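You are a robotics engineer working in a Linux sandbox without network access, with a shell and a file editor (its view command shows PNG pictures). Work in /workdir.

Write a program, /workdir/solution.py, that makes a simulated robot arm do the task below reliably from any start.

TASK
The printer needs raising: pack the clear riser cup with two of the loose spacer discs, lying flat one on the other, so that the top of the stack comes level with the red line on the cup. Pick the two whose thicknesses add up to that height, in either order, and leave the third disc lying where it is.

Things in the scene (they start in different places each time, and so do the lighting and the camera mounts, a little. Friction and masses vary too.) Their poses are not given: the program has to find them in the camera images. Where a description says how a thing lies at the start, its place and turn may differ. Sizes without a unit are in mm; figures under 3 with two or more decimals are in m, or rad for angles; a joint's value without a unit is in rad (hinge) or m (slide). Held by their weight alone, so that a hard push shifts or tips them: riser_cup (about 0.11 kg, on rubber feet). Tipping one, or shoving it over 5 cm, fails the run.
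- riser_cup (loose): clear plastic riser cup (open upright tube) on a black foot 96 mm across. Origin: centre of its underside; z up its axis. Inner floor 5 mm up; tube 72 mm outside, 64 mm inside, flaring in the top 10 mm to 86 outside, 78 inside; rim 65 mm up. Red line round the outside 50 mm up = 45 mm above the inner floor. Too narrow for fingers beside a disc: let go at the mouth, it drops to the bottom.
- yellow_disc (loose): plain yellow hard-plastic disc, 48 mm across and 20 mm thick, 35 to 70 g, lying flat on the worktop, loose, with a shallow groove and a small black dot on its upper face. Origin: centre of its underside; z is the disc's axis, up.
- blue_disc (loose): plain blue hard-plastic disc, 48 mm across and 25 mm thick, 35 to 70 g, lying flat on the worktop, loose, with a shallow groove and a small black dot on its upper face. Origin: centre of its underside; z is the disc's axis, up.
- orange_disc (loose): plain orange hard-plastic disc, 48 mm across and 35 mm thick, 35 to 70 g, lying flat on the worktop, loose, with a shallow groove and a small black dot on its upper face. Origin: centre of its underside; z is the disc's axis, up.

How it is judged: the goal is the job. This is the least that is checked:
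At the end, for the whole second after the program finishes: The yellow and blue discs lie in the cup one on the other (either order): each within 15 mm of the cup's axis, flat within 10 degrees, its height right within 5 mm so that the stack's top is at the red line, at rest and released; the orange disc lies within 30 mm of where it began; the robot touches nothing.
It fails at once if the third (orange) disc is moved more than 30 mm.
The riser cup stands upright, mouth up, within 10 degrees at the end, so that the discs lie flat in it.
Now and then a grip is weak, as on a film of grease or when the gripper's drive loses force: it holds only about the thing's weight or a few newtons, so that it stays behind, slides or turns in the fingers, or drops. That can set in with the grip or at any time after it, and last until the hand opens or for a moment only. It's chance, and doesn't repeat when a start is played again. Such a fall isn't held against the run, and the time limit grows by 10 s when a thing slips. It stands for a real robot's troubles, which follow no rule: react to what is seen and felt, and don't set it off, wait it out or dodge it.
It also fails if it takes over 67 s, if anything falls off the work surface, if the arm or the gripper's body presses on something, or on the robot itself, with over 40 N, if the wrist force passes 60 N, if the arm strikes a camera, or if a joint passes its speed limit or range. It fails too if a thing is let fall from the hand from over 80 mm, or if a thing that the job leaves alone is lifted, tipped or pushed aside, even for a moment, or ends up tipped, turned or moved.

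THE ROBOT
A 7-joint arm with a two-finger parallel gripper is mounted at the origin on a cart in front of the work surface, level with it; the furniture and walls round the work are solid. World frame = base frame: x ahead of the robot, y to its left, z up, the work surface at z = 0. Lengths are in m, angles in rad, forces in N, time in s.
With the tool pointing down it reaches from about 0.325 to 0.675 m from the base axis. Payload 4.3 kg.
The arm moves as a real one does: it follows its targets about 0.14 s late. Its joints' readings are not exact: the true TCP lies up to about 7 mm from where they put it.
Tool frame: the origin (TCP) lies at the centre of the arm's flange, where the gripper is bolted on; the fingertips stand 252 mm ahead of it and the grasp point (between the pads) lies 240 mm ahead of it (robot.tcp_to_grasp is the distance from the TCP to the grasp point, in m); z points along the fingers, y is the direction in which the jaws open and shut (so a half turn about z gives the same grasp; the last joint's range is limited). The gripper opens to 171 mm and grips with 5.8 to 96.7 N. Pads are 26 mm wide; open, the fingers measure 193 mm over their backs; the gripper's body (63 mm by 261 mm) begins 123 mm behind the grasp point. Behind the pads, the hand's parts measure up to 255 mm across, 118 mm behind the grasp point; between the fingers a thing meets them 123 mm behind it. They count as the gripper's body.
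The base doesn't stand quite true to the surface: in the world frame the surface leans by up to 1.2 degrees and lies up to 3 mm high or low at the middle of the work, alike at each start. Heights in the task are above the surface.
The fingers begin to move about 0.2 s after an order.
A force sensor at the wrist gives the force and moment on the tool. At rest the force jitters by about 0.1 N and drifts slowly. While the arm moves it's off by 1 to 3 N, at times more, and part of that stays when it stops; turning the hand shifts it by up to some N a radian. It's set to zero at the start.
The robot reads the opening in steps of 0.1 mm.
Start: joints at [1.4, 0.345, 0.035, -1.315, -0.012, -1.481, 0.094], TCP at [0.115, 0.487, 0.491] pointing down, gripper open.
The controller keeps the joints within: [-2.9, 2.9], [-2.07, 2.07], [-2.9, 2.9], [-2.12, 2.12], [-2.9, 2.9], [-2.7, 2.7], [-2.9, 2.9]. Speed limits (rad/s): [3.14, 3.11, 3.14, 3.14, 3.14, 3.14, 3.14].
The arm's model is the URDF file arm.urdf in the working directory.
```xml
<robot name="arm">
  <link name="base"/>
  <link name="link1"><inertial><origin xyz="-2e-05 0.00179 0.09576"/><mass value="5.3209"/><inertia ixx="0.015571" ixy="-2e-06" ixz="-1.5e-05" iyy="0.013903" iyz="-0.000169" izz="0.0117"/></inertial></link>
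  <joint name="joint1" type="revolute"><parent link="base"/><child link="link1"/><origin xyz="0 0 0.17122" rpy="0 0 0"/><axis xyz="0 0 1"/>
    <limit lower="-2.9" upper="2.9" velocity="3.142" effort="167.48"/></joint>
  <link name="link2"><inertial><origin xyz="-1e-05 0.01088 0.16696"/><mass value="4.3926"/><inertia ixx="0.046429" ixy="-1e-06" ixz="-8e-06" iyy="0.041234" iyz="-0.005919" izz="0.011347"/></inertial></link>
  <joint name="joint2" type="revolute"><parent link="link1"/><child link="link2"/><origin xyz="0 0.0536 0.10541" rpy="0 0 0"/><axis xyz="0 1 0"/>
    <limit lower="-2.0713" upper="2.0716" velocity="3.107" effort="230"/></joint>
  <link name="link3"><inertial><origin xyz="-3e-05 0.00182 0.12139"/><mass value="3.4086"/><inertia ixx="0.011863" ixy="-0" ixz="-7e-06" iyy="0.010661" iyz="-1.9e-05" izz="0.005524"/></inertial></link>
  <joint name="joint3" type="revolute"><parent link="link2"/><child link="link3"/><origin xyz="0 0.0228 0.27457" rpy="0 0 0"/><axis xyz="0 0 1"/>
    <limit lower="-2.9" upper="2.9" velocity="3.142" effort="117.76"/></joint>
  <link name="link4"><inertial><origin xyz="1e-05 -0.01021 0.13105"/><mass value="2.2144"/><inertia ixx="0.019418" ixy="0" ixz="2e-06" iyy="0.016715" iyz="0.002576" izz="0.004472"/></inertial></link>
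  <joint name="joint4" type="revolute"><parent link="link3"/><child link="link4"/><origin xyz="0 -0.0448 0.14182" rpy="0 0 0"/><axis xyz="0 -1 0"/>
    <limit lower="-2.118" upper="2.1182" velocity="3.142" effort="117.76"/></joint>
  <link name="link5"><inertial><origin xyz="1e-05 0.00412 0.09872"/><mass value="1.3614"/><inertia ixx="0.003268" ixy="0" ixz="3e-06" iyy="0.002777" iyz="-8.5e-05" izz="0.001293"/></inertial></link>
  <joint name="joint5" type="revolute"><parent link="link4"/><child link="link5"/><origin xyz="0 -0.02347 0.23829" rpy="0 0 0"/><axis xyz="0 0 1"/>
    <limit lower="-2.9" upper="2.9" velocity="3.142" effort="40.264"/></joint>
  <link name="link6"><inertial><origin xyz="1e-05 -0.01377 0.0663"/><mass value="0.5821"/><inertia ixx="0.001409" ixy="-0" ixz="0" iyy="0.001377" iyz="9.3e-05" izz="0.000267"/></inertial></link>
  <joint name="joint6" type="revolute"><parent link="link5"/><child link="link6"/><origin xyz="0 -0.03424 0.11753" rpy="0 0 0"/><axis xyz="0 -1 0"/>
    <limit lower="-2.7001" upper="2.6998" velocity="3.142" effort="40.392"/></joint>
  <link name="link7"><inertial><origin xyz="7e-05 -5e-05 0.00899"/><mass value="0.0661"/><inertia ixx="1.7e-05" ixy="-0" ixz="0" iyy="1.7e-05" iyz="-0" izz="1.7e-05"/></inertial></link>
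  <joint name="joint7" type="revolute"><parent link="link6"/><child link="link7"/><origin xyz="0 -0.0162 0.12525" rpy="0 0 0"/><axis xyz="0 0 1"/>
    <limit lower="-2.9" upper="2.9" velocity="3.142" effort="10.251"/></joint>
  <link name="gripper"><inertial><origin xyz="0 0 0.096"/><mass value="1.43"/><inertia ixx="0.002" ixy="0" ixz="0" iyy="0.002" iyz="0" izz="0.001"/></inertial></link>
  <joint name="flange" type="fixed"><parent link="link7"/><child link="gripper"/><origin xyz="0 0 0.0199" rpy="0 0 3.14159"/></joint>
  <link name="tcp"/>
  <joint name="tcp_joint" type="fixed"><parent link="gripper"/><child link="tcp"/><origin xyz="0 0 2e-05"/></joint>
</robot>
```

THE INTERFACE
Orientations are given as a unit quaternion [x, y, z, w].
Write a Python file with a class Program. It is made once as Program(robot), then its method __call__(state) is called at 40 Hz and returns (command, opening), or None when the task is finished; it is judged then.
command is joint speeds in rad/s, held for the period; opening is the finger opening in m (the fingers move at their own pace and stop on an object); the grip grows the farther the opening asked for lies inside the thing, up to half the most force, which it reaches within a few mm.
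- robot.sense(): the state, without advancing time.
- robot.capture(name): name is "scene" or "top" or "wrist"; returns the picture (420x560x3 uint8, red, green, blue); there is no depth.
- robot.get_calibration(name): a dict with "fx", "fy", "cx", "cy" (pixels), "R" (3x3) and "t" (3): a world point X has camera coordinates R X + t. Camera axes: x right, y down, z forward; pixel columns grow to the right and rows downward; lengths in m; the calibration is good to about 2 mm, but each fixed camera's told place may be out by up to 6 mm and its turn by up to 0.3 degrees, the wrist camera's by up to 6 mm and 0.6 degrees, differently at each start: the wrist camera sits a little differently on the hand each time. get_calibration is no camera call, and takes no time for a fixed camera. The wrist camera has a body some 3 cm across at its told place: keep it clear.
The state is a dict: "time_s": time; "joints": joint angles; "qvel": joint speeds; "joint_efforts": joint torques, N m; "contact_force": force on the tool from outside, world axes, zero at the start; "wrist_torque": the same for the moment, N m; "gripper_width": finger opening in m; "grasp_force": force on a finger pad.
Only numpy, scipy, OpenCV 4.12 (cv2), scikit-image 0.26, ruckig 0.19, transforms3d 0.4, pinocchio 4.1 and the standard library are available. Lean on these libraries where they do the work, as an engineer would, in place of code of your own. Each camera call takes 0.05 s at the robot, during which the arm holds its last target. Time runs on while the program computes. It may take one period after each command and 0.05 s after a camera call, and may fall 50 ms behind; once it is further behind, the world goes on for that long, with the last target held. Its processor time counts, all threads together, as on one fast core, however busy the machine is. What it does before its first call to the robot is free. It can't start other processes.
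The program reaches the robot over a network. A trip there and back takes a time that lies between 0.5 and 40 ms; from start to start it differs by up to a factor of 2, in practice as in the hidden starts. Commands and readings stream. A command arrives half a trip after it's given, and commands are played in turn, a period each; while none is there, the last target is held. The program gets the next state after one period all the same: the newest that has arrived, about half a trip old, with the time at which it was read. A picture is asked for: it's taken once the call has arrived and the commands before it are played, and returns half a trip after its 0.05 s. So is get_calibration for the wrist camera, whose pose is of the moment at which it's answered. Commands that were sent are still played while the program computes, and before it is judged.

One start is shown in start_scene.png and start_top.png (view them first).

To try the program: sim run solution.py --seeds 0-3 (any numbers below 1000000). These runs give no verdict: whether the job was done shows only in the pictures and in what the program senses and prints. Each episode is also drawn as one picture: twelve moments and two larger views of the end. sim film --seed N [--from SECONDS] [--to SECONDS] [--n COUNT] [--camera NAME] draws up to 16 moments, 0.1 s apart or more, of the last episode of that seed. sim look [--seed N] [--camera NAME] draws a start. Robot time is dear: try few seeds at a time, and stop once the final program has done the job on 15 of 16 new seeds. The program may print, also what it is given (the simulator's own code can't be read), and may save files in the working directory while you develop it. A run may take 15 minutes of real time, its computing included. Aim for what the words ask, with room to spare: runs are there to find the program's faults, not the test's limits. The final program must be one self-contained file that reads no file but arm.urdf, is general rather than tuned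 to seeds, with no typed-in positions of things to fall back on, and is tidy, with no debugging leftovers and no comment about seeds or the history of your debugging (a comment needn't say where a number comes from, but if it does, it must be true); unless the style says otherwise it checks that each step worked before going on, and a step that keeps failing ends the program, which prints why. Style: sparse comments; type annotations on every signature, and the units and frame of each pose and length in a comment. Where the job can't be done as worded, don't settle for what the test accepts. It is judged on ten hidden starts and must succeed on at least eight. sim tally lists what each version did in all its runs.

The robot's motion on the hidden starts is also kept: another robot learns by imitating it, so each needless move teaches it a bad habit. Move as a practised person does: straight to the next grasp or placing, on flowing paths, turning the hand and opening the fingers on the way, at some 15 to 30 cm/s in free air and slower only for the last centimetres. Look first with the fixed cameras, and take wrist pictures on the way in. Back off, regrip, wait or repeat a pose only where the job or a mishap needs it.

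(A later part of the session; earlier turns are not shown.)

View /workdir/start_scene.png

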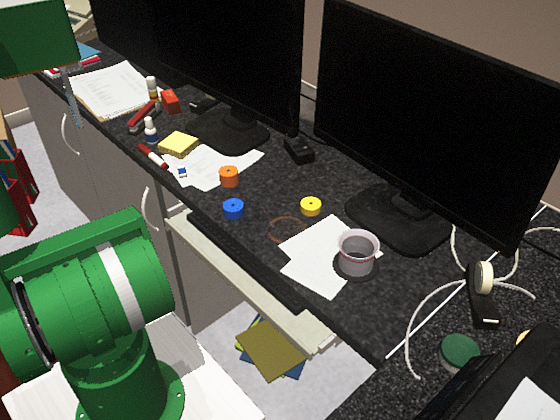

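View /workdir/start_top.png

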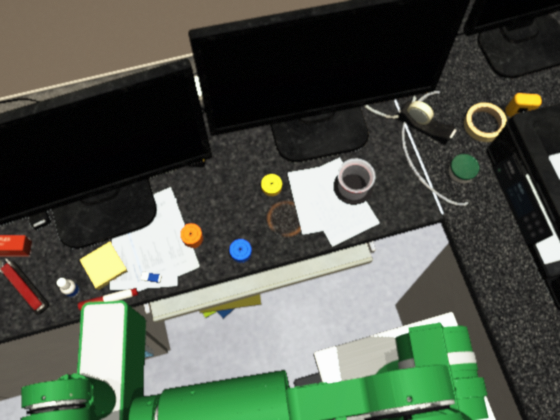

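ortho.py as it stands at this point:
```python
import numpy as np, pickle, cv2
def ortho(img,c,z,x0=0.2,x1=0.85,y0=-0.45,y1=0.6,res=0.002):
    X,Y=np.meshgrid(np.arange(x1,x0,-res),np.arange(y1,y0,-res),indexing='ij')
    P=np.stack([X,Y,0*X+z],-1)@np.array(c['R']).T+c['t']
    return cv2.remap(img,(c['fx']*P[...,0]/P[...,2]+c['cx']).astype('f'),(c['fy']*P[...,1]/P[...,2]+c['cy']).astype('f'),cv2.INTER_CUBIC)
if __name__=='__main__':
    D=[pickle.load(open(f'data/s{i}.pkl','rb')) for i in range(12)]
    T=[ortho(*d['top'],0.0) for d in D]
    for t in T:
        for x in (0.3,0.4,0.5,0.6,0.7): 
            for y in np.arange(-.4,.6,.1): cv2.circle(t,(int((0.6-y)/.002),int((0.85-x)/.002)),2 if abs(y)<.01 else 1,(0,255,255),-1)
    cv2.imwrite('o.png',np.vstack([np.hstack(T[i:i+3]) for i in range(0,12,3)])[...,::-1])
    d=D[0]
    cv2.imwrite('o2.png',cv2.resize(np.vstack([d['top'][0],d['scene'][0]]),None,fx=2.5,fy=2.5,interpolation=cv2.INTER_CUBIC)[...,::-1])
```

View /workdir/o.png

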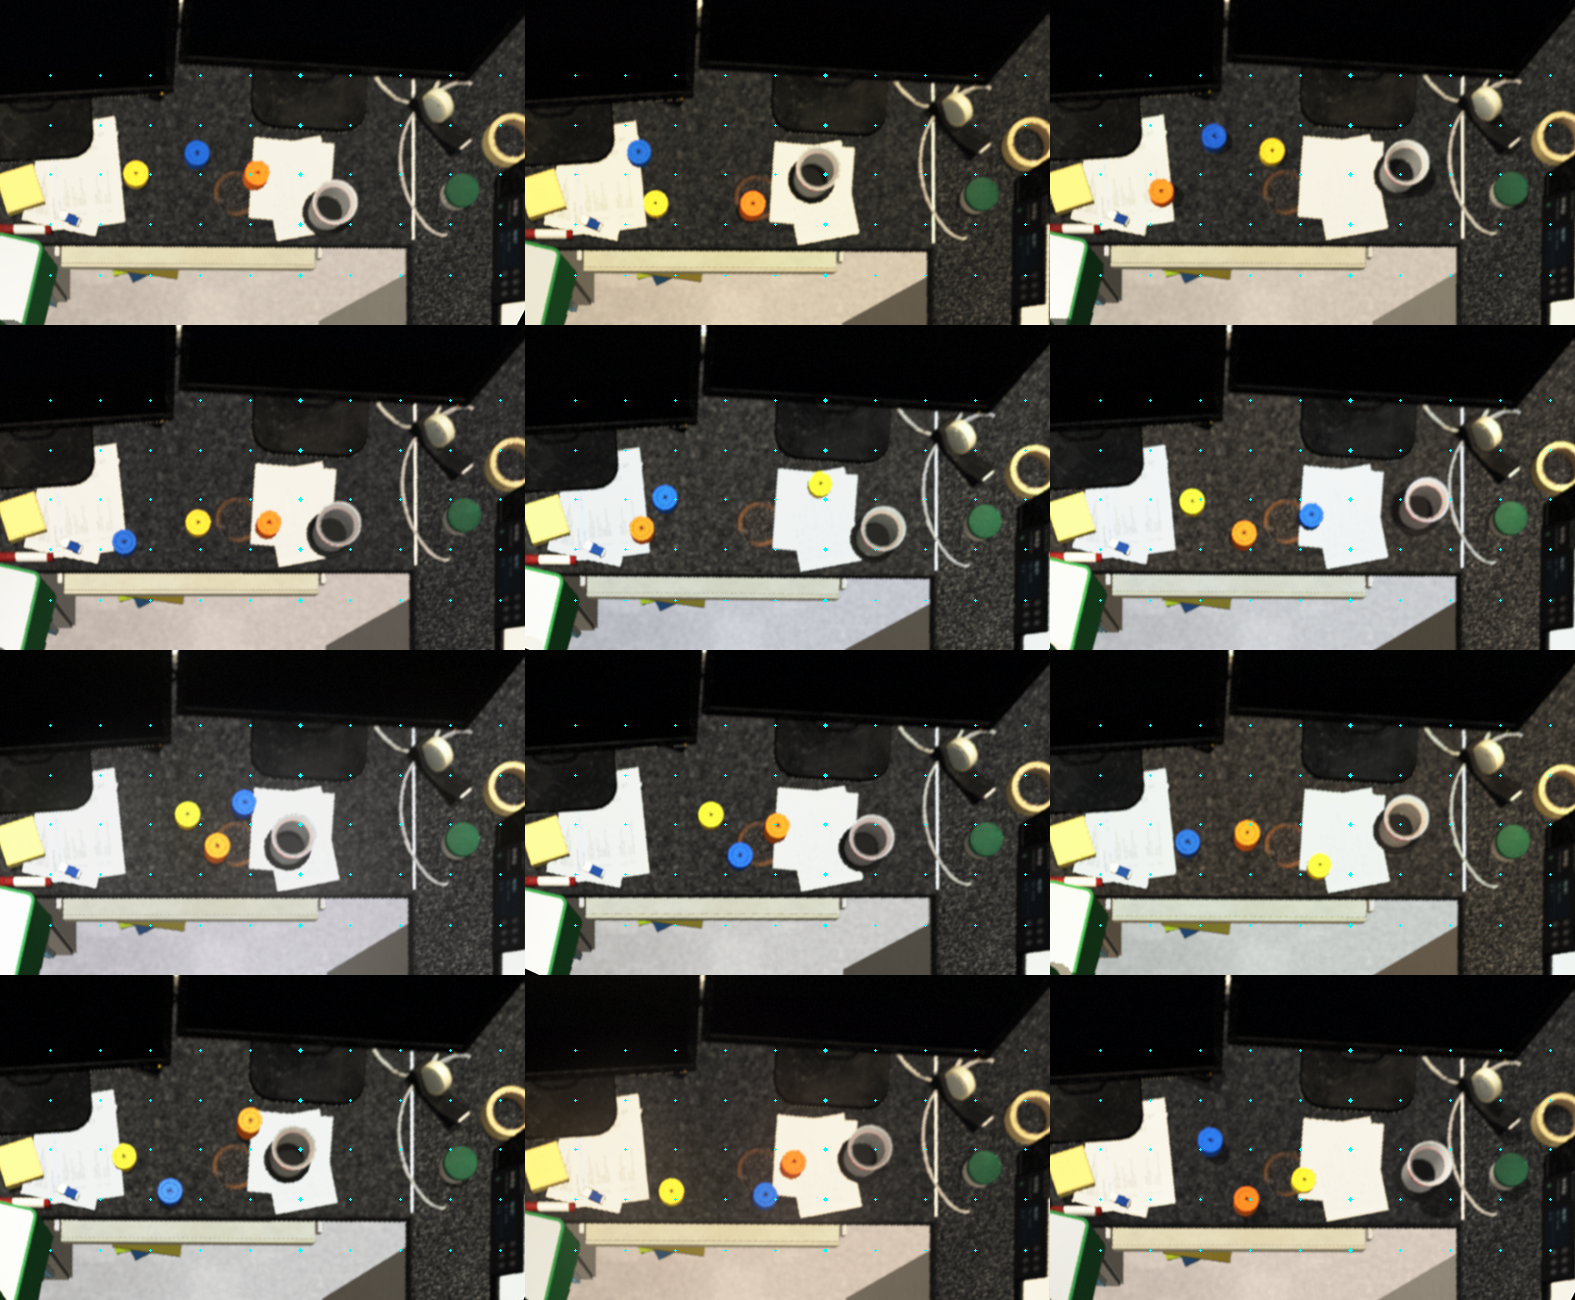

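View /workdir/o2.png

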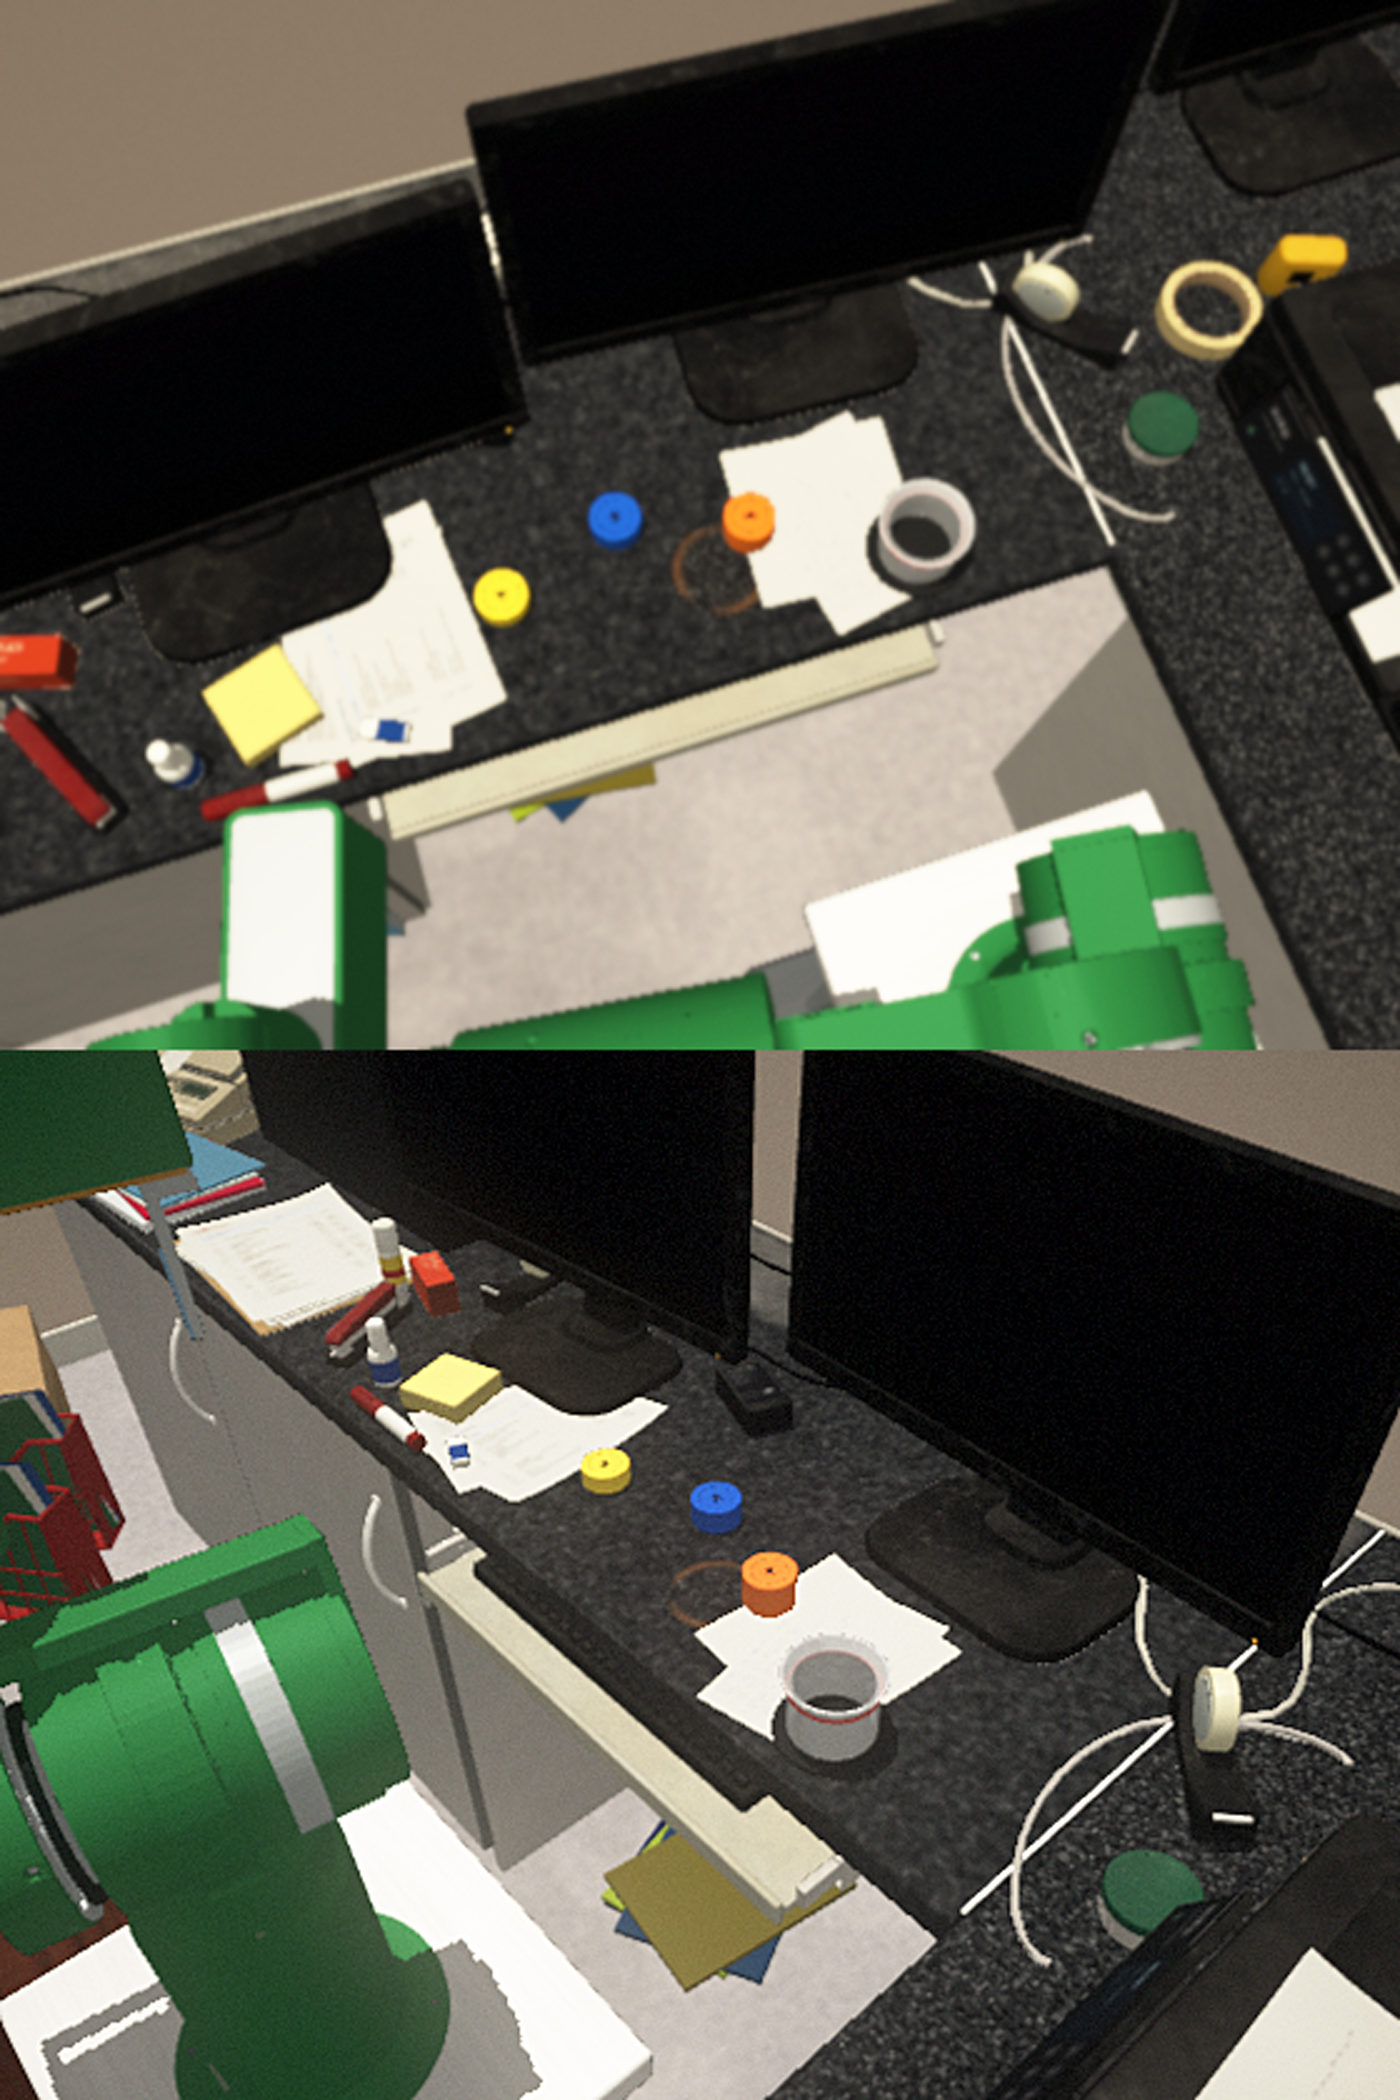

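```bash
cd /workdir; cat > tri.py <<'E'
import numpy as np, pickle, pinocchio as pin
np.set_printoptions(precision=4,suppress=True)
d=pickle.load(open('data/s0.pkl','rb'))
def ray(c,u,v):
    R=np.array(c['R']);o=-R.T@c['t'];r=R.T@[(u-c['cx'])/c['fx'],(v-c['cy'])/c['fy'],1];return o,r/np.linalg.norm(r)
def tri(a,b):
    rs=[ray(d['top'][1],a[0]/2.5-.3,a[1]/2.5-.3),ray(d['scene'][1],b[0]/2.5-.3,(b[1]-1050)/2.5-.3)]
    A=sum(np.eye(3)-np.outer(r,r) for o,r in rs);B=sum((np.eye(3)-np.outer(r,r))@o for o,r in rs)
    p=np.linalg.solve(A,B);return p,np.linalg.norm(np.cross(p-rs[0][0],rs[0][1]))
for n,a,b in [('Lled',(509,430),(717,1356)),('L br',(525,425),(742,1362)),('R bl',(527,365),(790,1355)),('R br',(1090,232),(1285,1657)),('yel',(501,595),(605,1464)),('blue',(615,517),(716,1498)),('or',(750,515),(770,1571)),('cup',(927,525),(836,1672)),('standR',(760,421),(905,1595))]: print(n,tri(a,b))
for n,a in [('R tl',(467,107)),('L tr',(470,200)),('L top mid',(0,345)),('Lbot',(0,615))]:
    o,r=ray(d['top'][1],a[0]/2.5,a[1]/2.5)
    print(n,[ (o+r*(z-o[2])/r[2]) for z in (0.08,0.35,0.4,0.45)])
for n,b in [('R l top',(803,0)),('L r top',(752,0))]:
    o,r=ray(d['scene'][1],b[0]/2.5,b[1]/2.5)
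    print(n,[ (o+r*(y-o[1])/r[1]) for y in (0.23,0.25,0.27)])
m=pin.buildModelFromUrdf('arm.urdf');dd=m.createData();pin.framesForwardKinematics(m,dd,d['st']['joints']);T=dd.oMf[m.getFrameId('tcp')];print(T)
c=d['wrist'][1];R=np.array(c['R']);print(T.rotation.T@R.T, T.rotation.T@(-R.T@c['t']-T.translation)); print(c.keys())
E
python tri.py
```

```text
Lled (array([0.6009, 0.2782, 0.123 ]), np.float64(0.0012494846220385046))
L br (array([0.6105, 0.2613, 0.1159]), np.float64(0.00448357687224598))
R bl (array([0.6646, 0.2453, 0.1099]), np.float64(0.0008950198945029083))
R br (array([ 0.6311, -0.2879,  0.1096]), np.float64(0.002146016301579907))
yel (array([0.4927, 0.3285, 0.0266]), np.float64(0.0010343391167290208))
blue (array([0.5315, 0.2086, 0.0295]), np.float64(0.0009711904326689167))
or (array([0.4907, 0.0917, 0.0377]), np.float64(0.0013933446913649426))
cup (array([ 0.4228, -0.0503,  0.0667]), np.float64(0.00027566958844500673))
standR (array([ 0.6089,  0.038 , -0.0321]), np.float64(0.0007660072085102993))
R tl [array([0.976 , 0.2208, 0.08  ]), array([0.7621, 0.2363, 0.35  ]), array([0.7225, 0.2392, 0.4   ]), array([0.6829, 0.2421, 0.45  ])]
L tr [array([0.8702, 0.2463, 0.08  ]), array([0.6803, 0.2561, 0.35  ]), array([0.6452, 0.2579, 0.4   ]), array([0.61  , 0.2597, 0.45  ])]
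L top mid [array([0.8559, 0.7012, 0.08  ]), array([0.6693, 0.6074, 0.35  ]), array([0.6347, 0.59  , 0.4   ]), array([0.6002, 0.5726, 0.45  ])]
Lbot [array([0.5922, 0.7407, 0.08  ]), array([0.4656, 0.6379, 0.35  ]), array([0.4422, 0.6188, 0.4   ]), array([0.4188, 0.5998, 0.45  ])]
R l top [array([0.6661, 0.23  , 0.3978]), array([0.686 , 0.25  , 0.3881]), array([0.7058, 0.27  , 0.3785])]
L r top [array([0.6106, 0.23  , 0.412 ]), array([0.629 , 0.25  , 0.4028]), array([0.6473, 0.27  , 0.3936])]
  R =
    0.229701     0.973261 -0.000384012
     0.97326    -0.229701  -0.00120542
 -0.00126139 -9.68576e-05    -0.999999
  p = 0.114805 0.486677 0.489993

[[ 0.0006 -0.9796 -0.2008]
 [ 1.      0.0005  0.0004]
 [-0.0002 -0.2008  0.9796]] [ 0.0694 -0.0215  0.0203]
dict_keys(['fx', 'fy', 'cx', 'cy', 'R', 't'])
```

```bash
cd /workdir; cat > v.py <<'E'
import numpy as np, pickle, cv2
from ortho import ortho
D=[pickle.load(open(f'data/s{i}.pkl','rb')) for i in range(12)]
T=[cv2.resize(np.hstack([d['wrist'][0][205:325,80:200],d['wrist'][0][205:325,400:520]]),None,fx=2.4,fy=2.4,interpolation=cv2.INTER_CUBIC) for d in D]
cv2.imwrite('o.png',np.vstack([np.hstack(T[i:i+3]) for i in range(0,12,3)])[...,::-1])
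T=[]
for d in D:
    a=np.hstack([ortho(*d[n],0.05,.35,.6,-.22,.1,.001) for n in ('top','scene')]);T.append(a)
cv2.imwrite('o2.png',np.vstack([np.hstack(T[i:i+3]) for i in range(0,12,3)])[...,::-1])
E
python v.py
```

View /workdir/o.png

View /workdir/o2.png

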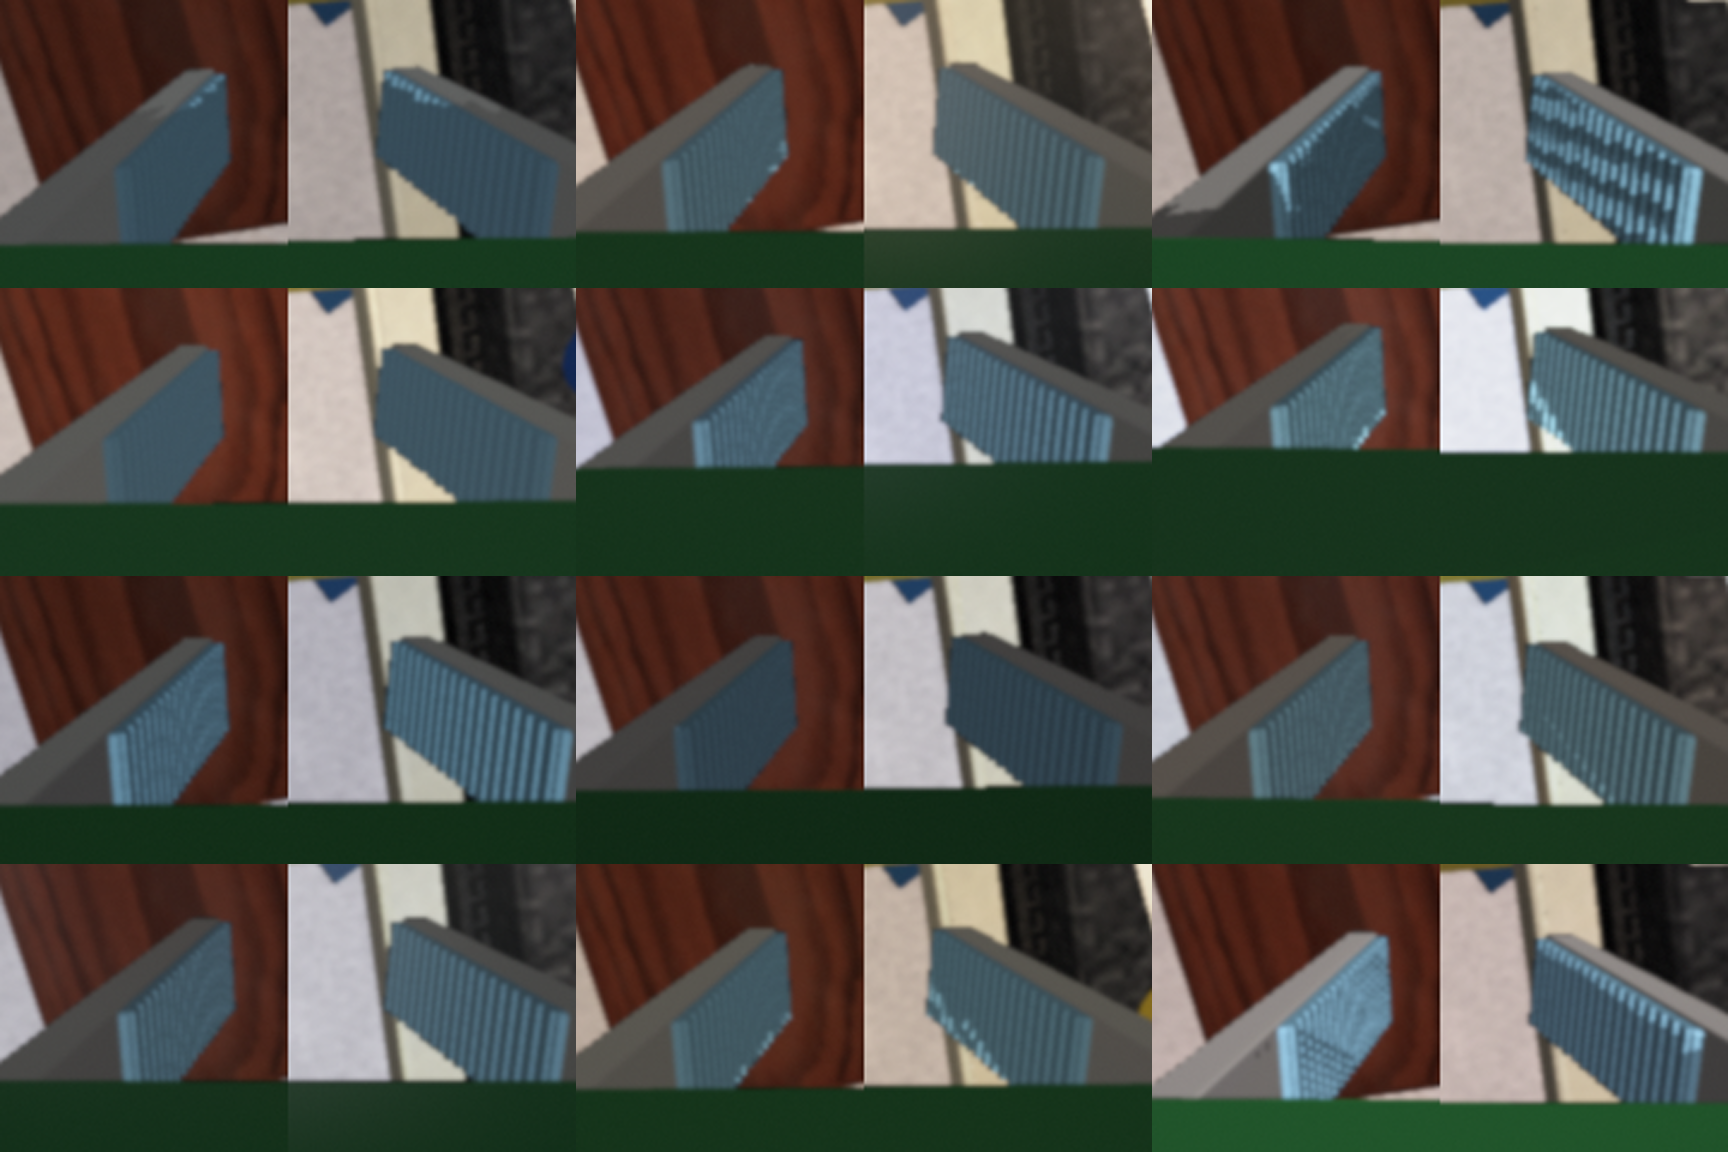

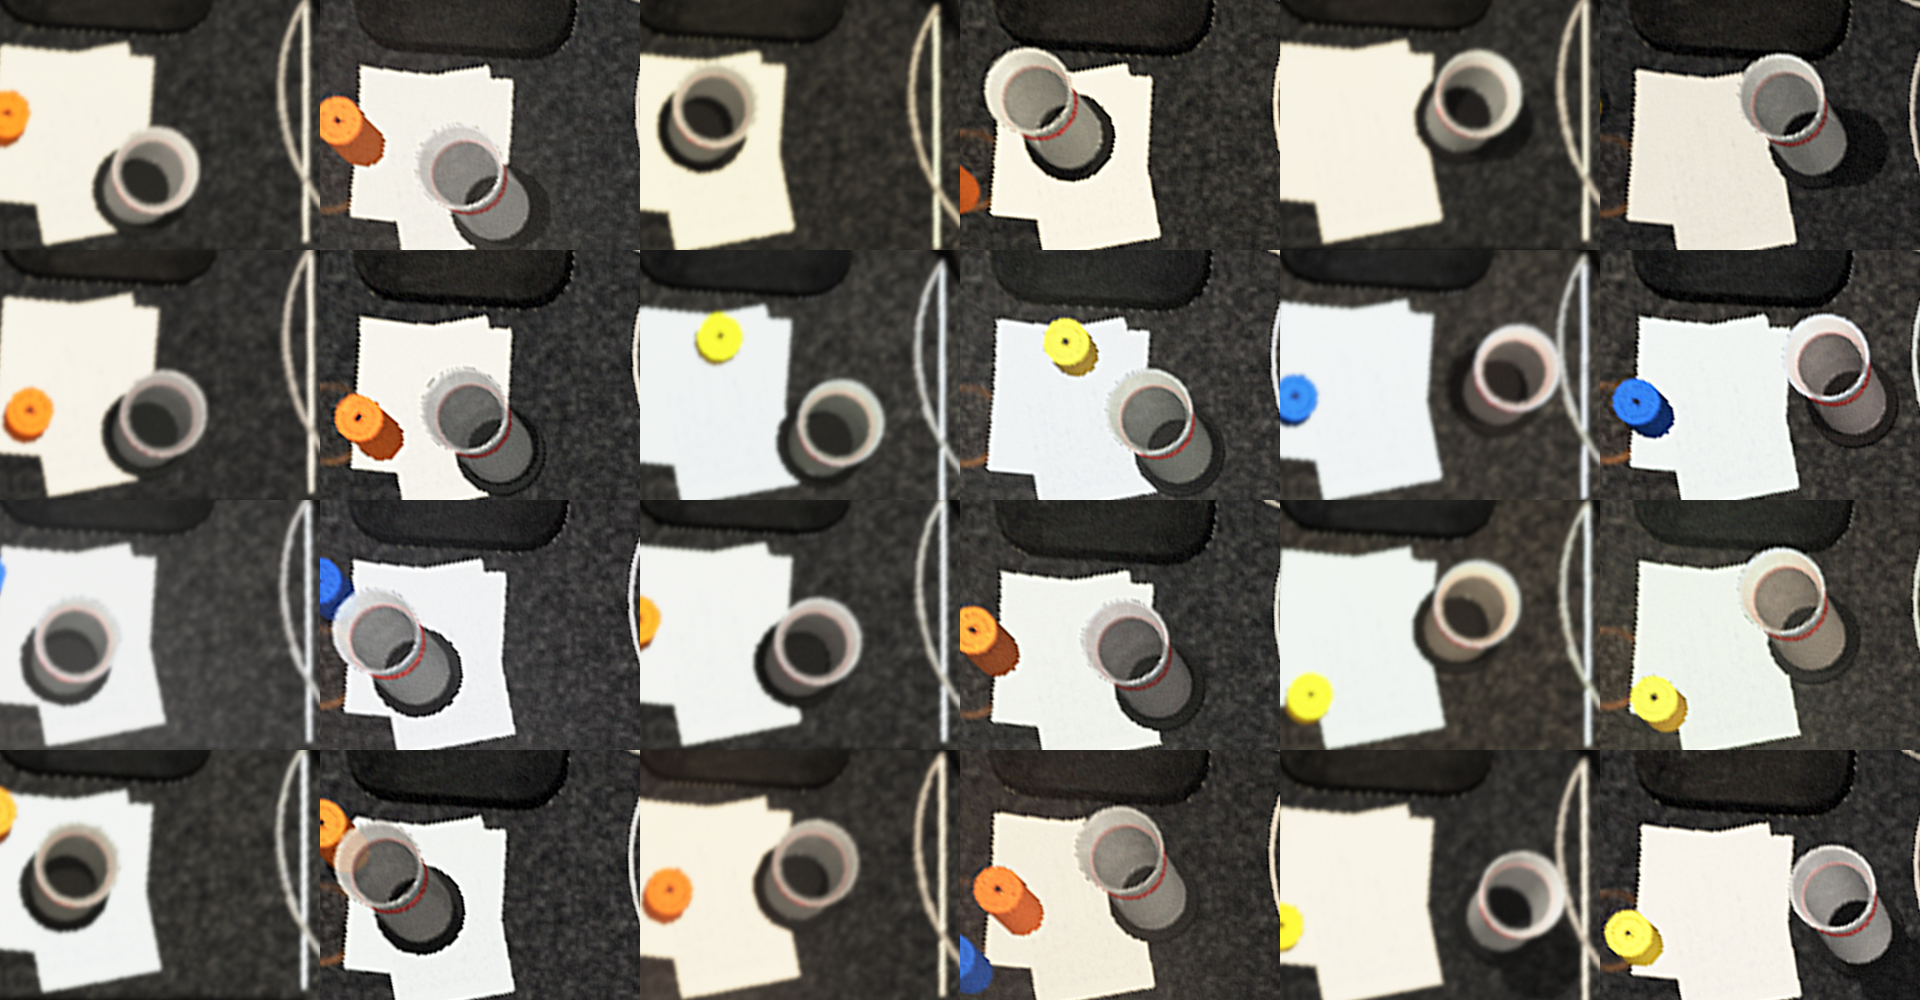

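```bash
cd /workdir; cat > pad.py <<'E'
import numpy as np, pickle, cv2, pinocchio as pin
from skimage.measure import find_contours
np.set_printoptions(precision=2,suppress=True,linewidth=150)
D=[pickle.load(open(f'data/s{i}.pkl','rb')) for i in range(12)]
m=pin.buildModelFromUrdf('arm.urdf');dd=m.createData()
T_=[];can=np.zeros((700,1000,3),np.uint8)
for i,d in enumerate(D):
    pin.framesForwardKinematics(m,dd,d['st']['joints']);T=dd.oMf[m.getFrameId('tcp')]
    img,c=d['wrist'];R=np.array(c['R']);Rc=T.rotation.T@R.T;pc=T.rotation.T@(-R.T@c['t']-T.translation)
    f=cv2.GaussianBlur(img.astype('f'),(0,0),0.7)
    b=(f[...,2]-f[...,0])/(f[...,2]+f[...,0]+10)
    print(i,pc*1e3,Rc[:,2]*1e3,b[265,150],b[265,460],b[290,100],b[220,130],b[250,410],img[340,280])
    T_.append(cv2.resize(np.clip(128+300*np.hstack([b[205:325,80:200],b[205:325,400:520]]),0,255).astype('u1'),None,fx=2,fy=2))
    for k,(u0,s) in enumerate(((90,-1),(410,1))):
        lv=b[260:275,150 if k==0 else 460].mean()*.5+b[285,100]*.5
        cs=max(find_contours(b[220:320,u0:u0+110],lv),key=len)
        r=np.c_[(cs[:,1]+u0-c['cx'])/c['fx'],(cs[:,0]+220-c['cy'])/c['fy'],np.ones(len(cs))]@Rc.T
        P=pc+r*((s*.0854-pc[1])/r[:,1])[:,None]
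        cv2.polylines(can,[np.c_[250+500*k+P[:,0]*7000,(P[:,2]-.17)*7000].astype(np.int32)],False,[int(x) for x in np.random.randint(80,255,3)])
for k in (0,1): cv2.rectangle(can,(250+500*k-91,int(.03*7000)),(250+500*k+91,int(.082*7000)),(255,255,255),2)
cv2.imwrite('o.png',np.vstack([np.hstack(T_[i:i+3]) for i in range(0,12,3)]));cv2.imwrite('o2.png',can)
E
python pad.py
```

View /workdir/o.png

View /workdir/o2.png

```text
0 [ 69.38 -21.46  20.34] [-200.77    0.36  979.64] 0.232173 0.22378334 -0.00028704805 -0.48478758 -0.038287424 [23 58 30]
1 [ 69.37 -21.45  20.3 ] [-200.79    0.34  979.63] 0.18267462 0.1325538 -0.05589005 -0.5134621 -0.07640979 [23 54 28]
2 [ 69.34 -21.42  20.29] [-200.86    0.31  979.62] 0.21328673 0.21809626 -0.024276027 -0.5222594 -0.05192491 [28 71 36]
3 [ 69.36 -21.45  20.32] [-200.8     0.39  979.63] 0.20776787 0.2024891 -0.024146287 -0.5035833 -0.049132686 [22 54 29]
4 [ 69.37 -21.44  20.32] [-200.83    0.34  979.63] 0.21551433 0.21062717 0.104402155 -0.45485568 0.03727647 [20 51 26]
5 [ 69.37 -21.43  20.29] [-200.74    0.34  979.65] 0.19106299 0.18851167 0.100893945 -0.4543341 0.018283393 [22 52 28]
6 [ 69.37 -21.48  20.33] [-200.88    0.31  979.62] 0.23783037 0.23461099 -0.0058005685 -0.4741012 0.019510655 [18 47 24]
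7 [ 69.4  -21.48  20.27] [-200.7     0.35  979.65] 0.2203185 0.21537948 -0.022732185 -0.47664168 0.004611862 [16 42 21]
8 [ 69.34 -21.48  20.32] [-200.9     0.38  979.61] 0.16875018 0.17074174 -0.062306657 -0.45393422 0.027054248 [24 55 29]
9 [ 69.35 -21.41  20.35] [-200.95    0.31  979.6 ] 0.20277609 0.1937078 -0.015873346 -0.41719416 0.016538266 [20 48 26]
10 [ 69.36 -21.45  20.3 ] [-200.76    0.36  979.64] 0.19105726 0.18845297 -0.049503915 -0.5083077 -0.07979274 [21 52 26]
11 [ 69.37 -21.45  20.25] [-200.77    0.34  979.64] 0.21363157 0.214031 -0.02517138 -0.51972896 -0.05294206 [34 86 44]
```

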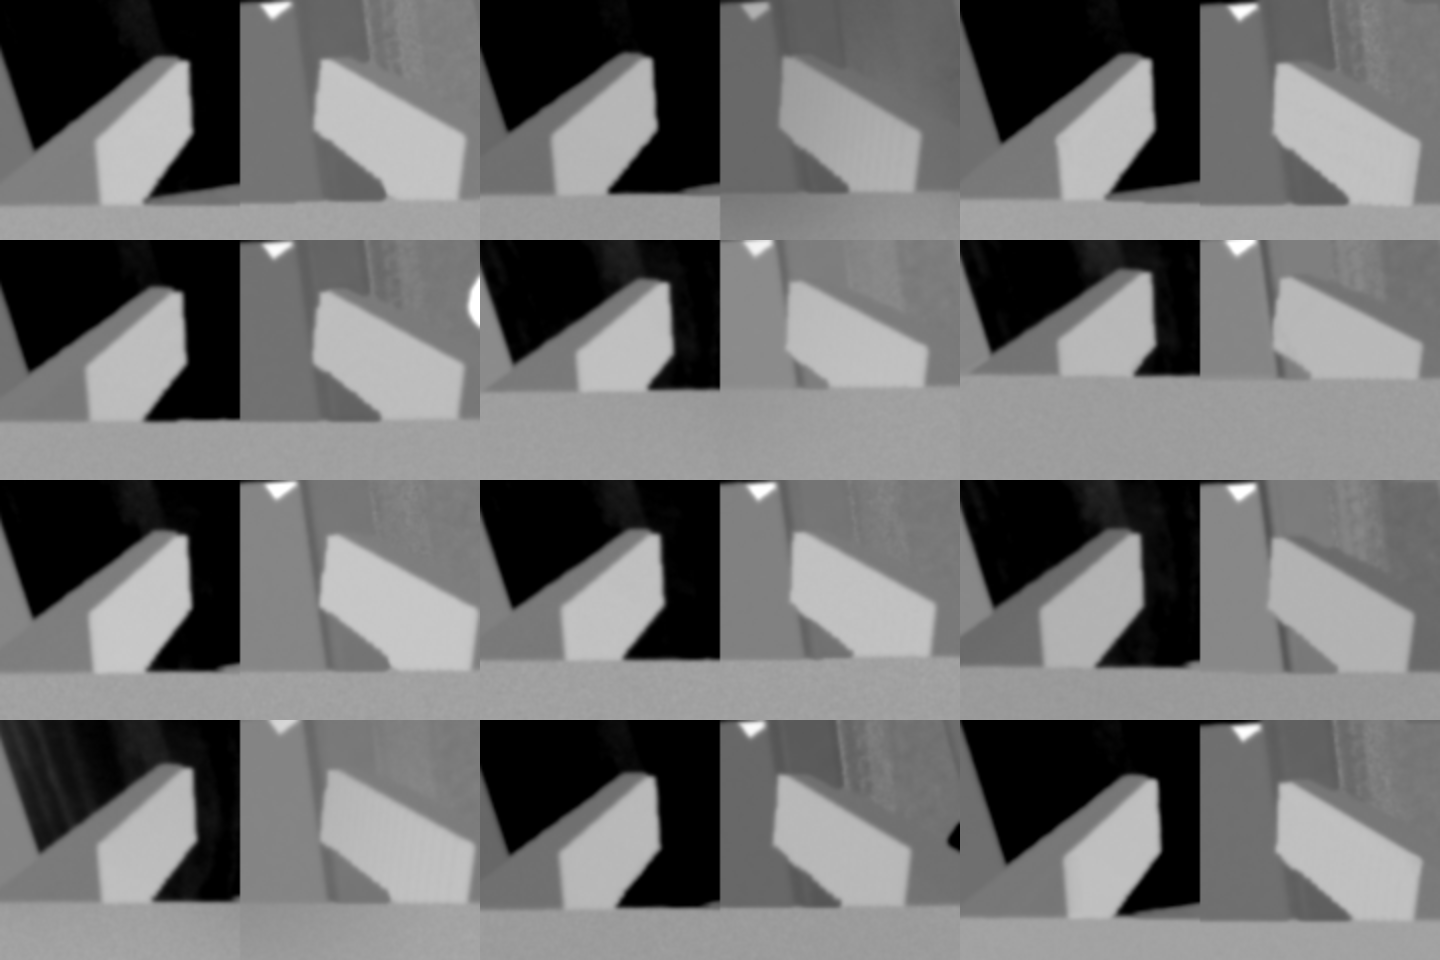

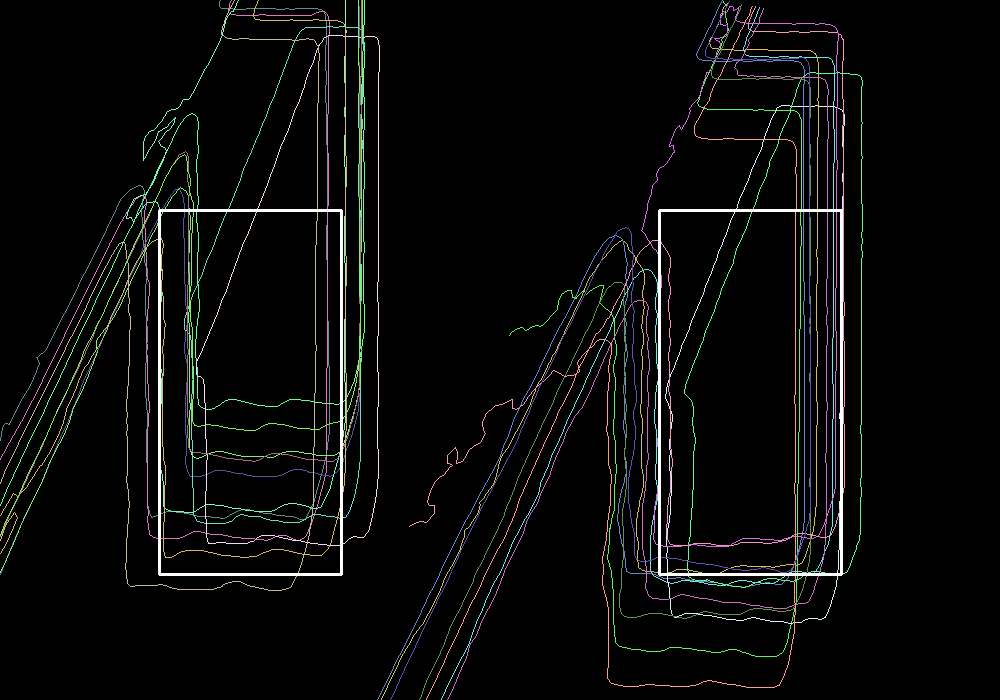

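```bash
cd /workdir; cat > p1.py <<'E'
"""Pack the riser cup with the two spacer discs whose thicknesses reach its red line.

Lengths are in m, angles in rad, forces in N and times in s. Positions are in the world (base)
frame unless a comment names the tool frame or the picture (px: column, row).
"""
from __future__ import annotations

from collections import deque
from dataclasses import dataclass
from itertools import combinations, product
from typing import Any, Callable, Generator

import cv2
import numpy as np
import pinocchio as pin
from ruckig import ControlInterface, InputParameter, OutputParameter, Ruckig, Synchronization
from scipy.optimize import least_squares

cv2.setNumThreads(1)

Array = np.ndarray
Outline = tuple[Array, Array]  # points on a model's edge and points just outside them, px

PERIOD = 0.025  # s

# The things: m, heights above their undersides.
THICKNESS = {"yellow": 0.020, "blue": 0.025, "orange": 0.035}
DISC_RADIUS = 0.024
CUP_FLOOR, CUP_LINE, CUP_RIM = 0.005, 0.050, 0.065
CUP_LINE_RADIUS, CUP_FOOT_RADIUS = 0.036, 0.048
HUES = {"yellow": (21, 38), "blue": (100, 122), "orange": (5, 20)}  # OpenCV's scale, 0 to 180

# The room: m, world frame.
WORK_LOW, WORK_HIGH = np.array([0.33, -0.35]), np.array([0.68, 0.55])  # x, y of the searched desk

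# The hand: m, tool frame.
TIP = 0.252
PAD_HALF_WIDTH, PAD_START, PAD_END = 0.013, 0.178, 0.2515


class Failure(Exception):
    """A step that cannot be completed."""


@dataclass
class View:
    """A picture and the camera that took it."""

    image: Array
    focal: Array  # px
    centre: Array  # px
    pose: pin.SE3  # m; the camera in the frame of the points it projects

    @classmethod
    def from_calibration(cls, image: Array, calibration: dict[str, Any]) -> View:
        c = calibration
        pose = pin.SE3(np.array(c["R"], float), np.array(c["t"], float)).inverse()
        return cls(image, np.array([c["fx"], c["fy"]]), np.array([c["cx"], c["cy"]]), pose)

    def posed(self, pose: pin.SE3) -> View:
        return View(self.image, self.focal, self.centre, pose)

    def project(self, points: Array) -> Array:
        local = (points - self.pose.translation) @ self.pose.rotation
        return local[..., :2] / local[..., 2:] * self.focal + self.centre

    def on_plane(self, pixel: Array, z: float) -> Array:
        """Where a pixel's ray meets the level plane at height z (m, world)."""
        ray = self.pose.rotation @ np.append((pixel - self.centre) / self.focal, 1.0)
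        return self.pose.translation + ray * (z - self.pose.translation[2]) / ray[2]


def sample(image: Array, pixels: Array) -> Array:
    return cv2.remap(image, pixels.astype(np.float32), None, cv2.INTER_LINEAR,
                     borderMode=cv2.BORDER_REPLICATE)


ANGLES = np.linspace(0.0, 2.0 * np.pi, 60, endpoint=False)
CIRCLE = np.column_stack([np.cos(ANGLES), np.sin(ANGLES), np.zeros_like(ANGLES)])
UP = np.array([0.0, 0.0, 1.0])


def colour_mask(image: Array, name: str) -> Array:
    low, high = HUES[name]
    return cv2.inRange(cv2.cvtColor(image, cv2.COLOR_RGB2HSV), (low, 125, 50), (high, 255, 255))


def spot_disc(view: View, name: str) -> tuple[float, Array | None]:
    """The blob most like the disc lying flat: their overlap (0 to 1) and its centre (m, world)."""
    half = THICKNESS[name] / 2
    shape = np.vstack([DISC_RADIUS * CIRCLE + half * UP, DISC_RADIUS * CIRCLE - half * UP])
    contours, _ = cv2.findContours(colour_mask(view.image, name), cv2.RETR_EXTERNAL, cv2.CHAIN_APPROX_SIMPLE)
    out=[]
    for contour in contours:
        m = cv2.moments(contour)
        if m["m00"] < 60:
            continue
        centre = view.on_plane(np.array([m["m10"], m["m01"]]) / m["m00"], half)
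        if np.any(centre[:2] < WORK_LOW) or np.any(centre[:2] > WORK_HIGH):
            continue
        model = cv2.convexHull(view.project(centre + shape).astype(np.float32))
        hull = cv2.convexHull(contour).astype(np.float32)
        shared, _ = cv2.intersectConvexConvex(model, hull)
        overlap = min(shared, m["m00"]) / (cv2.contourArea(model) + cv2.contourArea(hull) - shared)
        out.append((round(overlap,2),centre))
    return sorted(out,key=lambda a:-a[0])


def redness(image: Array) -> Array:
    rgb = image.astype(np.float32)
    return rgb[..., 0] - rgb[..., 1]


def ring_votes(view: View, grid: Array) -> Array:
    """For each cell of a 2 mm grid at the line's height, how well a thin red ring fits round it."""
    plan = sample(view.image, view.project(grid))
    red = redness(plan)
    ridge = cv2.GaussianBlur(red, (0, 0), 0.8) - cv2.GaussianBlur(red, (0, 0), 2.5)
    pale = np.clip((plan[..., 2].astype(np.float32) - 50) / 40, 0, 1)
    ring = np.zeros((41, 41), np.float32)
    cv2.circle(ring, (20, 20), round(CUP_LINE_RADIUS / 0.002), 1.0)
    return cv2.filter2D(np.clip(ridge / 3, -1, 1) * pale, -1, ring / ring.sum())
E
cat > t1.py <<'E'
from p1 import *
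import pickle,time
np.set_printoptions(precision=4,suppress=True,linewidth=170)
grid=np.stack(np.meshgrid(*(np.arange(a,b,.002) for a,b in zip(WORK_LOW,WORK_HIGH)),[CUP_LINE],indexing='ij'),-1)[:,:,0]
for i in range(12):
    d=pickle.load(open(f'data/s{i}.pkl','rb'));print('seed',i)
    V=[View.from_calibration(*d[n]) for n in('top','scene')]
    for n in HUES: print('  ',n,[spot_disc(v,n) for v in V])
    for v in V:
        t=time.time();s=ring_votes(v,grid);k=np.unravel_index(s.argmax(),s.shape);b=s.max();s[max(k[0]-15,0):k[0]+15,k[1]-15:k[1]+15]=0
        print('   cup',grid[k],b,s.max(),time.time()-t)
E
python t1.py
```

```text
seed 0
   yellow [[(0.89, array([0.498 , 0.3282, 0.01  ]))], [(0.91, array([0.4973, 0.3367, 0.01  ]))]]
   blue [[(0.97, array([0.5366, 0.208 , 0.0125]))], [(0.92, array([0.5358, 0.2153, 0.0125]))]]
   orange [[(0.92, array([0.4936, 0.093 , 0.0175]))], [(0.89, array([0.4928, 0.0976, 0.0175]))]]
   cup [ 0.426 -0.05   0.05 ] 0.98077786 0.4494465 0.010796070098876953
   cup [ 0.424 -0.048  0.05 ] 0.87504464 0.2438124 0.008738279342651367
seed 1
   yellow [[(0.9, array([0.4396, 0.3382, 0.01  ]))], [(0.89, array([0.4464, 0.3361, 0.01  ])), (0.35, array([0.4561, 0.5491, 0.01  ]))]]
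   blue [[(0.83, array([0.5395, 0.3699, 0.0125]))], [(0.85, array([0.5469, 0.3695, 0.0125]))]]
   orange [[(0.55, array([0.4365, 0.1504, 0.0175]))], [(0.72, array([0.4403, 0.1428, 0.0175]))]]
   cup [0.49  0.028 0.05 ] 1.0 0.44350284 0.008333206176757812
   cup [0.498 0.022 0.05 ] 0.8187342 0.33243227 0.00815129280090332
seed 2
   yellow [[(0.89, array([0.5428, 0.1582, 0.01  ]))], [(0.94, array([0.5345, 0.1656, 0.01  ]))]]
   blue [[(0.95, array([0.5694, 0.2731, 0.0125]))], [(0.94, array([0.5615, 0.2827, 0.0125]))]]
   orange [[(0.86, array([0.4594, 0.3754, 0.0175]))], [(0.82, array([0.4524, 0.3881, 0.0175]))]]
   cup [ 0.5   -0.094  0.05 ] 0.975768 0.41395506 0.007476091384887695
   cup [ 0.492 -0.088  0.05 ] 0.69406986 0.31776062 0.006784200668334961
seed 3
   yellow [[(0.92, array([0.4513, 0.2054, 0.01  ]))], [(0.93, array([0.4487, 0.2128, 0.01  ])), (0.37, array([0.4505, 0.5414, 0.01  ]))]]
   blue [[(0.88, array([0.4107, 0.3503, 0.0125]))], [(0.84, array([0.4089, 0.3582, 0.0125]))]]
   orange [[(0.8, array([0.4455, 0.0669, 0.0175]))], [(0.87, array([0.4444, 0.0758, 0.0175]))]]
   cup [ 0.432 -0.058  0.05 ] 0.97579557 0.35577813 0.007984399795532227
   cup [ 0.43  -0.052  0.05 ] 0.69449633 0.31672785 0.007726192474365234
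seed 4
   yellow [[(0.73, array([0.5278, 0.0133, 0.01  ])), (0.25, array([0.4416, 0.3675, 0.01  ]))], [(0.83, array([0.5333, 0.0148, 0.01  ])), (0.39, array([0.4471, 0.5489, 0.01  ]))]]
   blue [[(0.96, array([0.4985, 0.3203, 0.0125]))], [(0.89, array([0.5012, 0.3269, 0.0125]))]]
   orange [[(0.83, array([0.4355, 0.3636, 0.0175]))], [(0.82, array([0.4374, 0.3733, 0.0175]))]]
   cup [ 0.422 -0.096  0.05 ] 0.9891009 0.2499518 0.0075566768646240234
   cup [ 0.428 -0.096  0.05 ] 0.7647999 0.3211846 0.00702214241027832
seed 5
   yellow [[(0.93, array([0.4925, 0.3163, 0.01  ])), (0.4, array([0.4325, 0.2102, 0.01  ]))], [(0.89, array([0.4951, 0.3221, 0.01  ])), (0.44, array([0.4516, 0.5448, 0.01  ]))]]
   blue [[(0.75, array([0.4637, 0.0819, 0.0125]))], [(0.84, array([0.468 , 0.0851, 0.0125]))]]
   orange [[(0.92, array([0.4245, 0.2141, 0.0175])), (0.15, array([0.4699, 0.1634, 0.0175]))], [(0.96, array([0.4272, 0.2188, 0.0175]))]]
   cup [ 0.476 -0.132  0.05 ] 0.97776 0.44108865 0.007690906524658203
   cup [ 0.482 -0.132  0.05 ] 0.718022 0.41238266 0.008016109466552734
seed 6
   yellow [[(0.92, array([0.5162, 0.2263, 0.01  ])), (0.7, array([0.4563, 0.1671, 0.01  ]))], [(0.93, array([0.5192, 0.237 , 0.01  ]))]]
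   blue [[(0.84, array([0.5387, 0.1159, 0.0125]))], [(0.78, array([0.5435, 0.1275, 0.0125]))]]
   orange [[(0.92, array([0.4493, 0.1684, 0.0175]))], [(0.89, array([0.4512, 0.1786, 0.0175]))]]
   cup [0.456 0.026 0.05 ] 0.99767387 0.42451844 0.007678985595703125
   cup [0.46  0.034 0.05 ] 0.8437866 0.2637002 0.007384300231933594
seed 7
   yellow [[(0.93, array([0.5158, 0.2299, 0.01  ])), (0.24, array([0.4968, 0.0961, 0.01  ]))], [(0.92, array([0.5109, 0.2323, 0.01  ]))]]
   blue [[(0.96, array([0.4346, 0.1726, 0.0125]))], [(0.9, array([0.4294, 0.1759, 0.0125]))]]
   orange [[(0.87, array([0.4886, 0.1031, 0.0175]))], [(0.91, array([0.4836, 0.1026, 0.0175]))]]
   cup [ 0.454 -0.072  0.05 ] 0.9781508 0.4214006 0.007523059844970703
   cup [ 0.448 -0.074  0.05 ] 0.68987745 0.2033288 0.007295131683349609
seed 8
   yellow [[(0.78, array([0.4145, 0.0649, 0.01  ])), (0.64, array([0.4816, 0.2066, 0.01  ]))], [(0.79, array([0.4217, 0.0703, 0.01  ])), (0.4, array([0.4572, 0.5459, 0.01  ]))]]
   blue [[(0.94, array([0.4599, 0.3253, 0.0125]))], [(0.85, array([0.4655, 0.3315, 0.0125]))]]
   orange [[(0.88, array([0.4734, 0.2083, 0.0175])), (0.18, array([0.4727, 0.1593, 0.0175]))], [(0.96, array([0.4798, 0.2141, 0.0175]))]]
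   cup [ 0.49 -0.09  0.05] 0.9961336 0.62033015 0.008449077606201172
   cup [ 0.498 -0.09   0.05 ] 0.76921105 0.33085048 0.008202791213989258
seed 9
   yellow [[(0.89, array([0.483 , 0.3499, 0.01  ])), (0.64, array([0.5565, 0.1016, 0.01  ]))], [(0.85, array([0.4761, 0.3636, 0.01  ]))]]
   blue [[(0.96, array([0.4126, 0.2611, 0.0125]))], [(0.94, array([0.4055, 0.2725, 0.0125]))]]
   orange [[(0.24, array([0.5343, 0.1134, 0.0175]))], [(0.61, array([0.55  , 0.1232, 0.0175]))]]
   cup [0.48  0.026 0.05 ] 0.9879512 0.3799093 0.007502555847167969
   cup [0.476 0.032 0.05 ] 0.6675369 0.22498493 0.007117748260498047
seed 10
   yellow [[(0.89, array([0.4139, 0.3077, 0.01  ]))], [(0.96, array([0.4206, 0.3196, 0.01  ]))]]
   blue [[(0.84, array([0.4053, 0.1231, 0.0125]))], [(0.91, array([0.4113, 0.131 , 0.0125]))]]
   orange [[(0.81, array([0.4659, 0.0679, 0.0175]))], [(0.88, array([0.4738, 0.0759, 0.0175]))]]
   cup [ 0.482 -0.07   0.05 ] 1.0 0.44044855 0.008614540100097656
   cup [ 0.488 -0.068  0.05 ] 0.8395887 0.34914806 0.007997512817382812
seed 11
   yellow [[(0.88, array([0.4366, 0.0972, 0.01  ]))], [(0.88, array([0.4387, 0.0966, 0.01  ])), (0.38, array([0.445 , 0.5421, 0.01  ]))]]
   blue [[(0.95, array([0.5121, 0.2805, 0.0125]))], [(0.93, array([0.5125, 0.2814, 0.0125]))]]
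   orange [[(0.89, array([0.3935, 0.2097, 0.0175]))], [(0.95, array([0.3943, 0.2115, 0.0175]))]]
   cup [ 0.45  -0.136  0.05 ] 0.9613187 0.53546745 0.008298635482788086
   cup [ 0.452 -0.138  0.05 ] 0.8229492 0.31013358 0.00745391845703125
```

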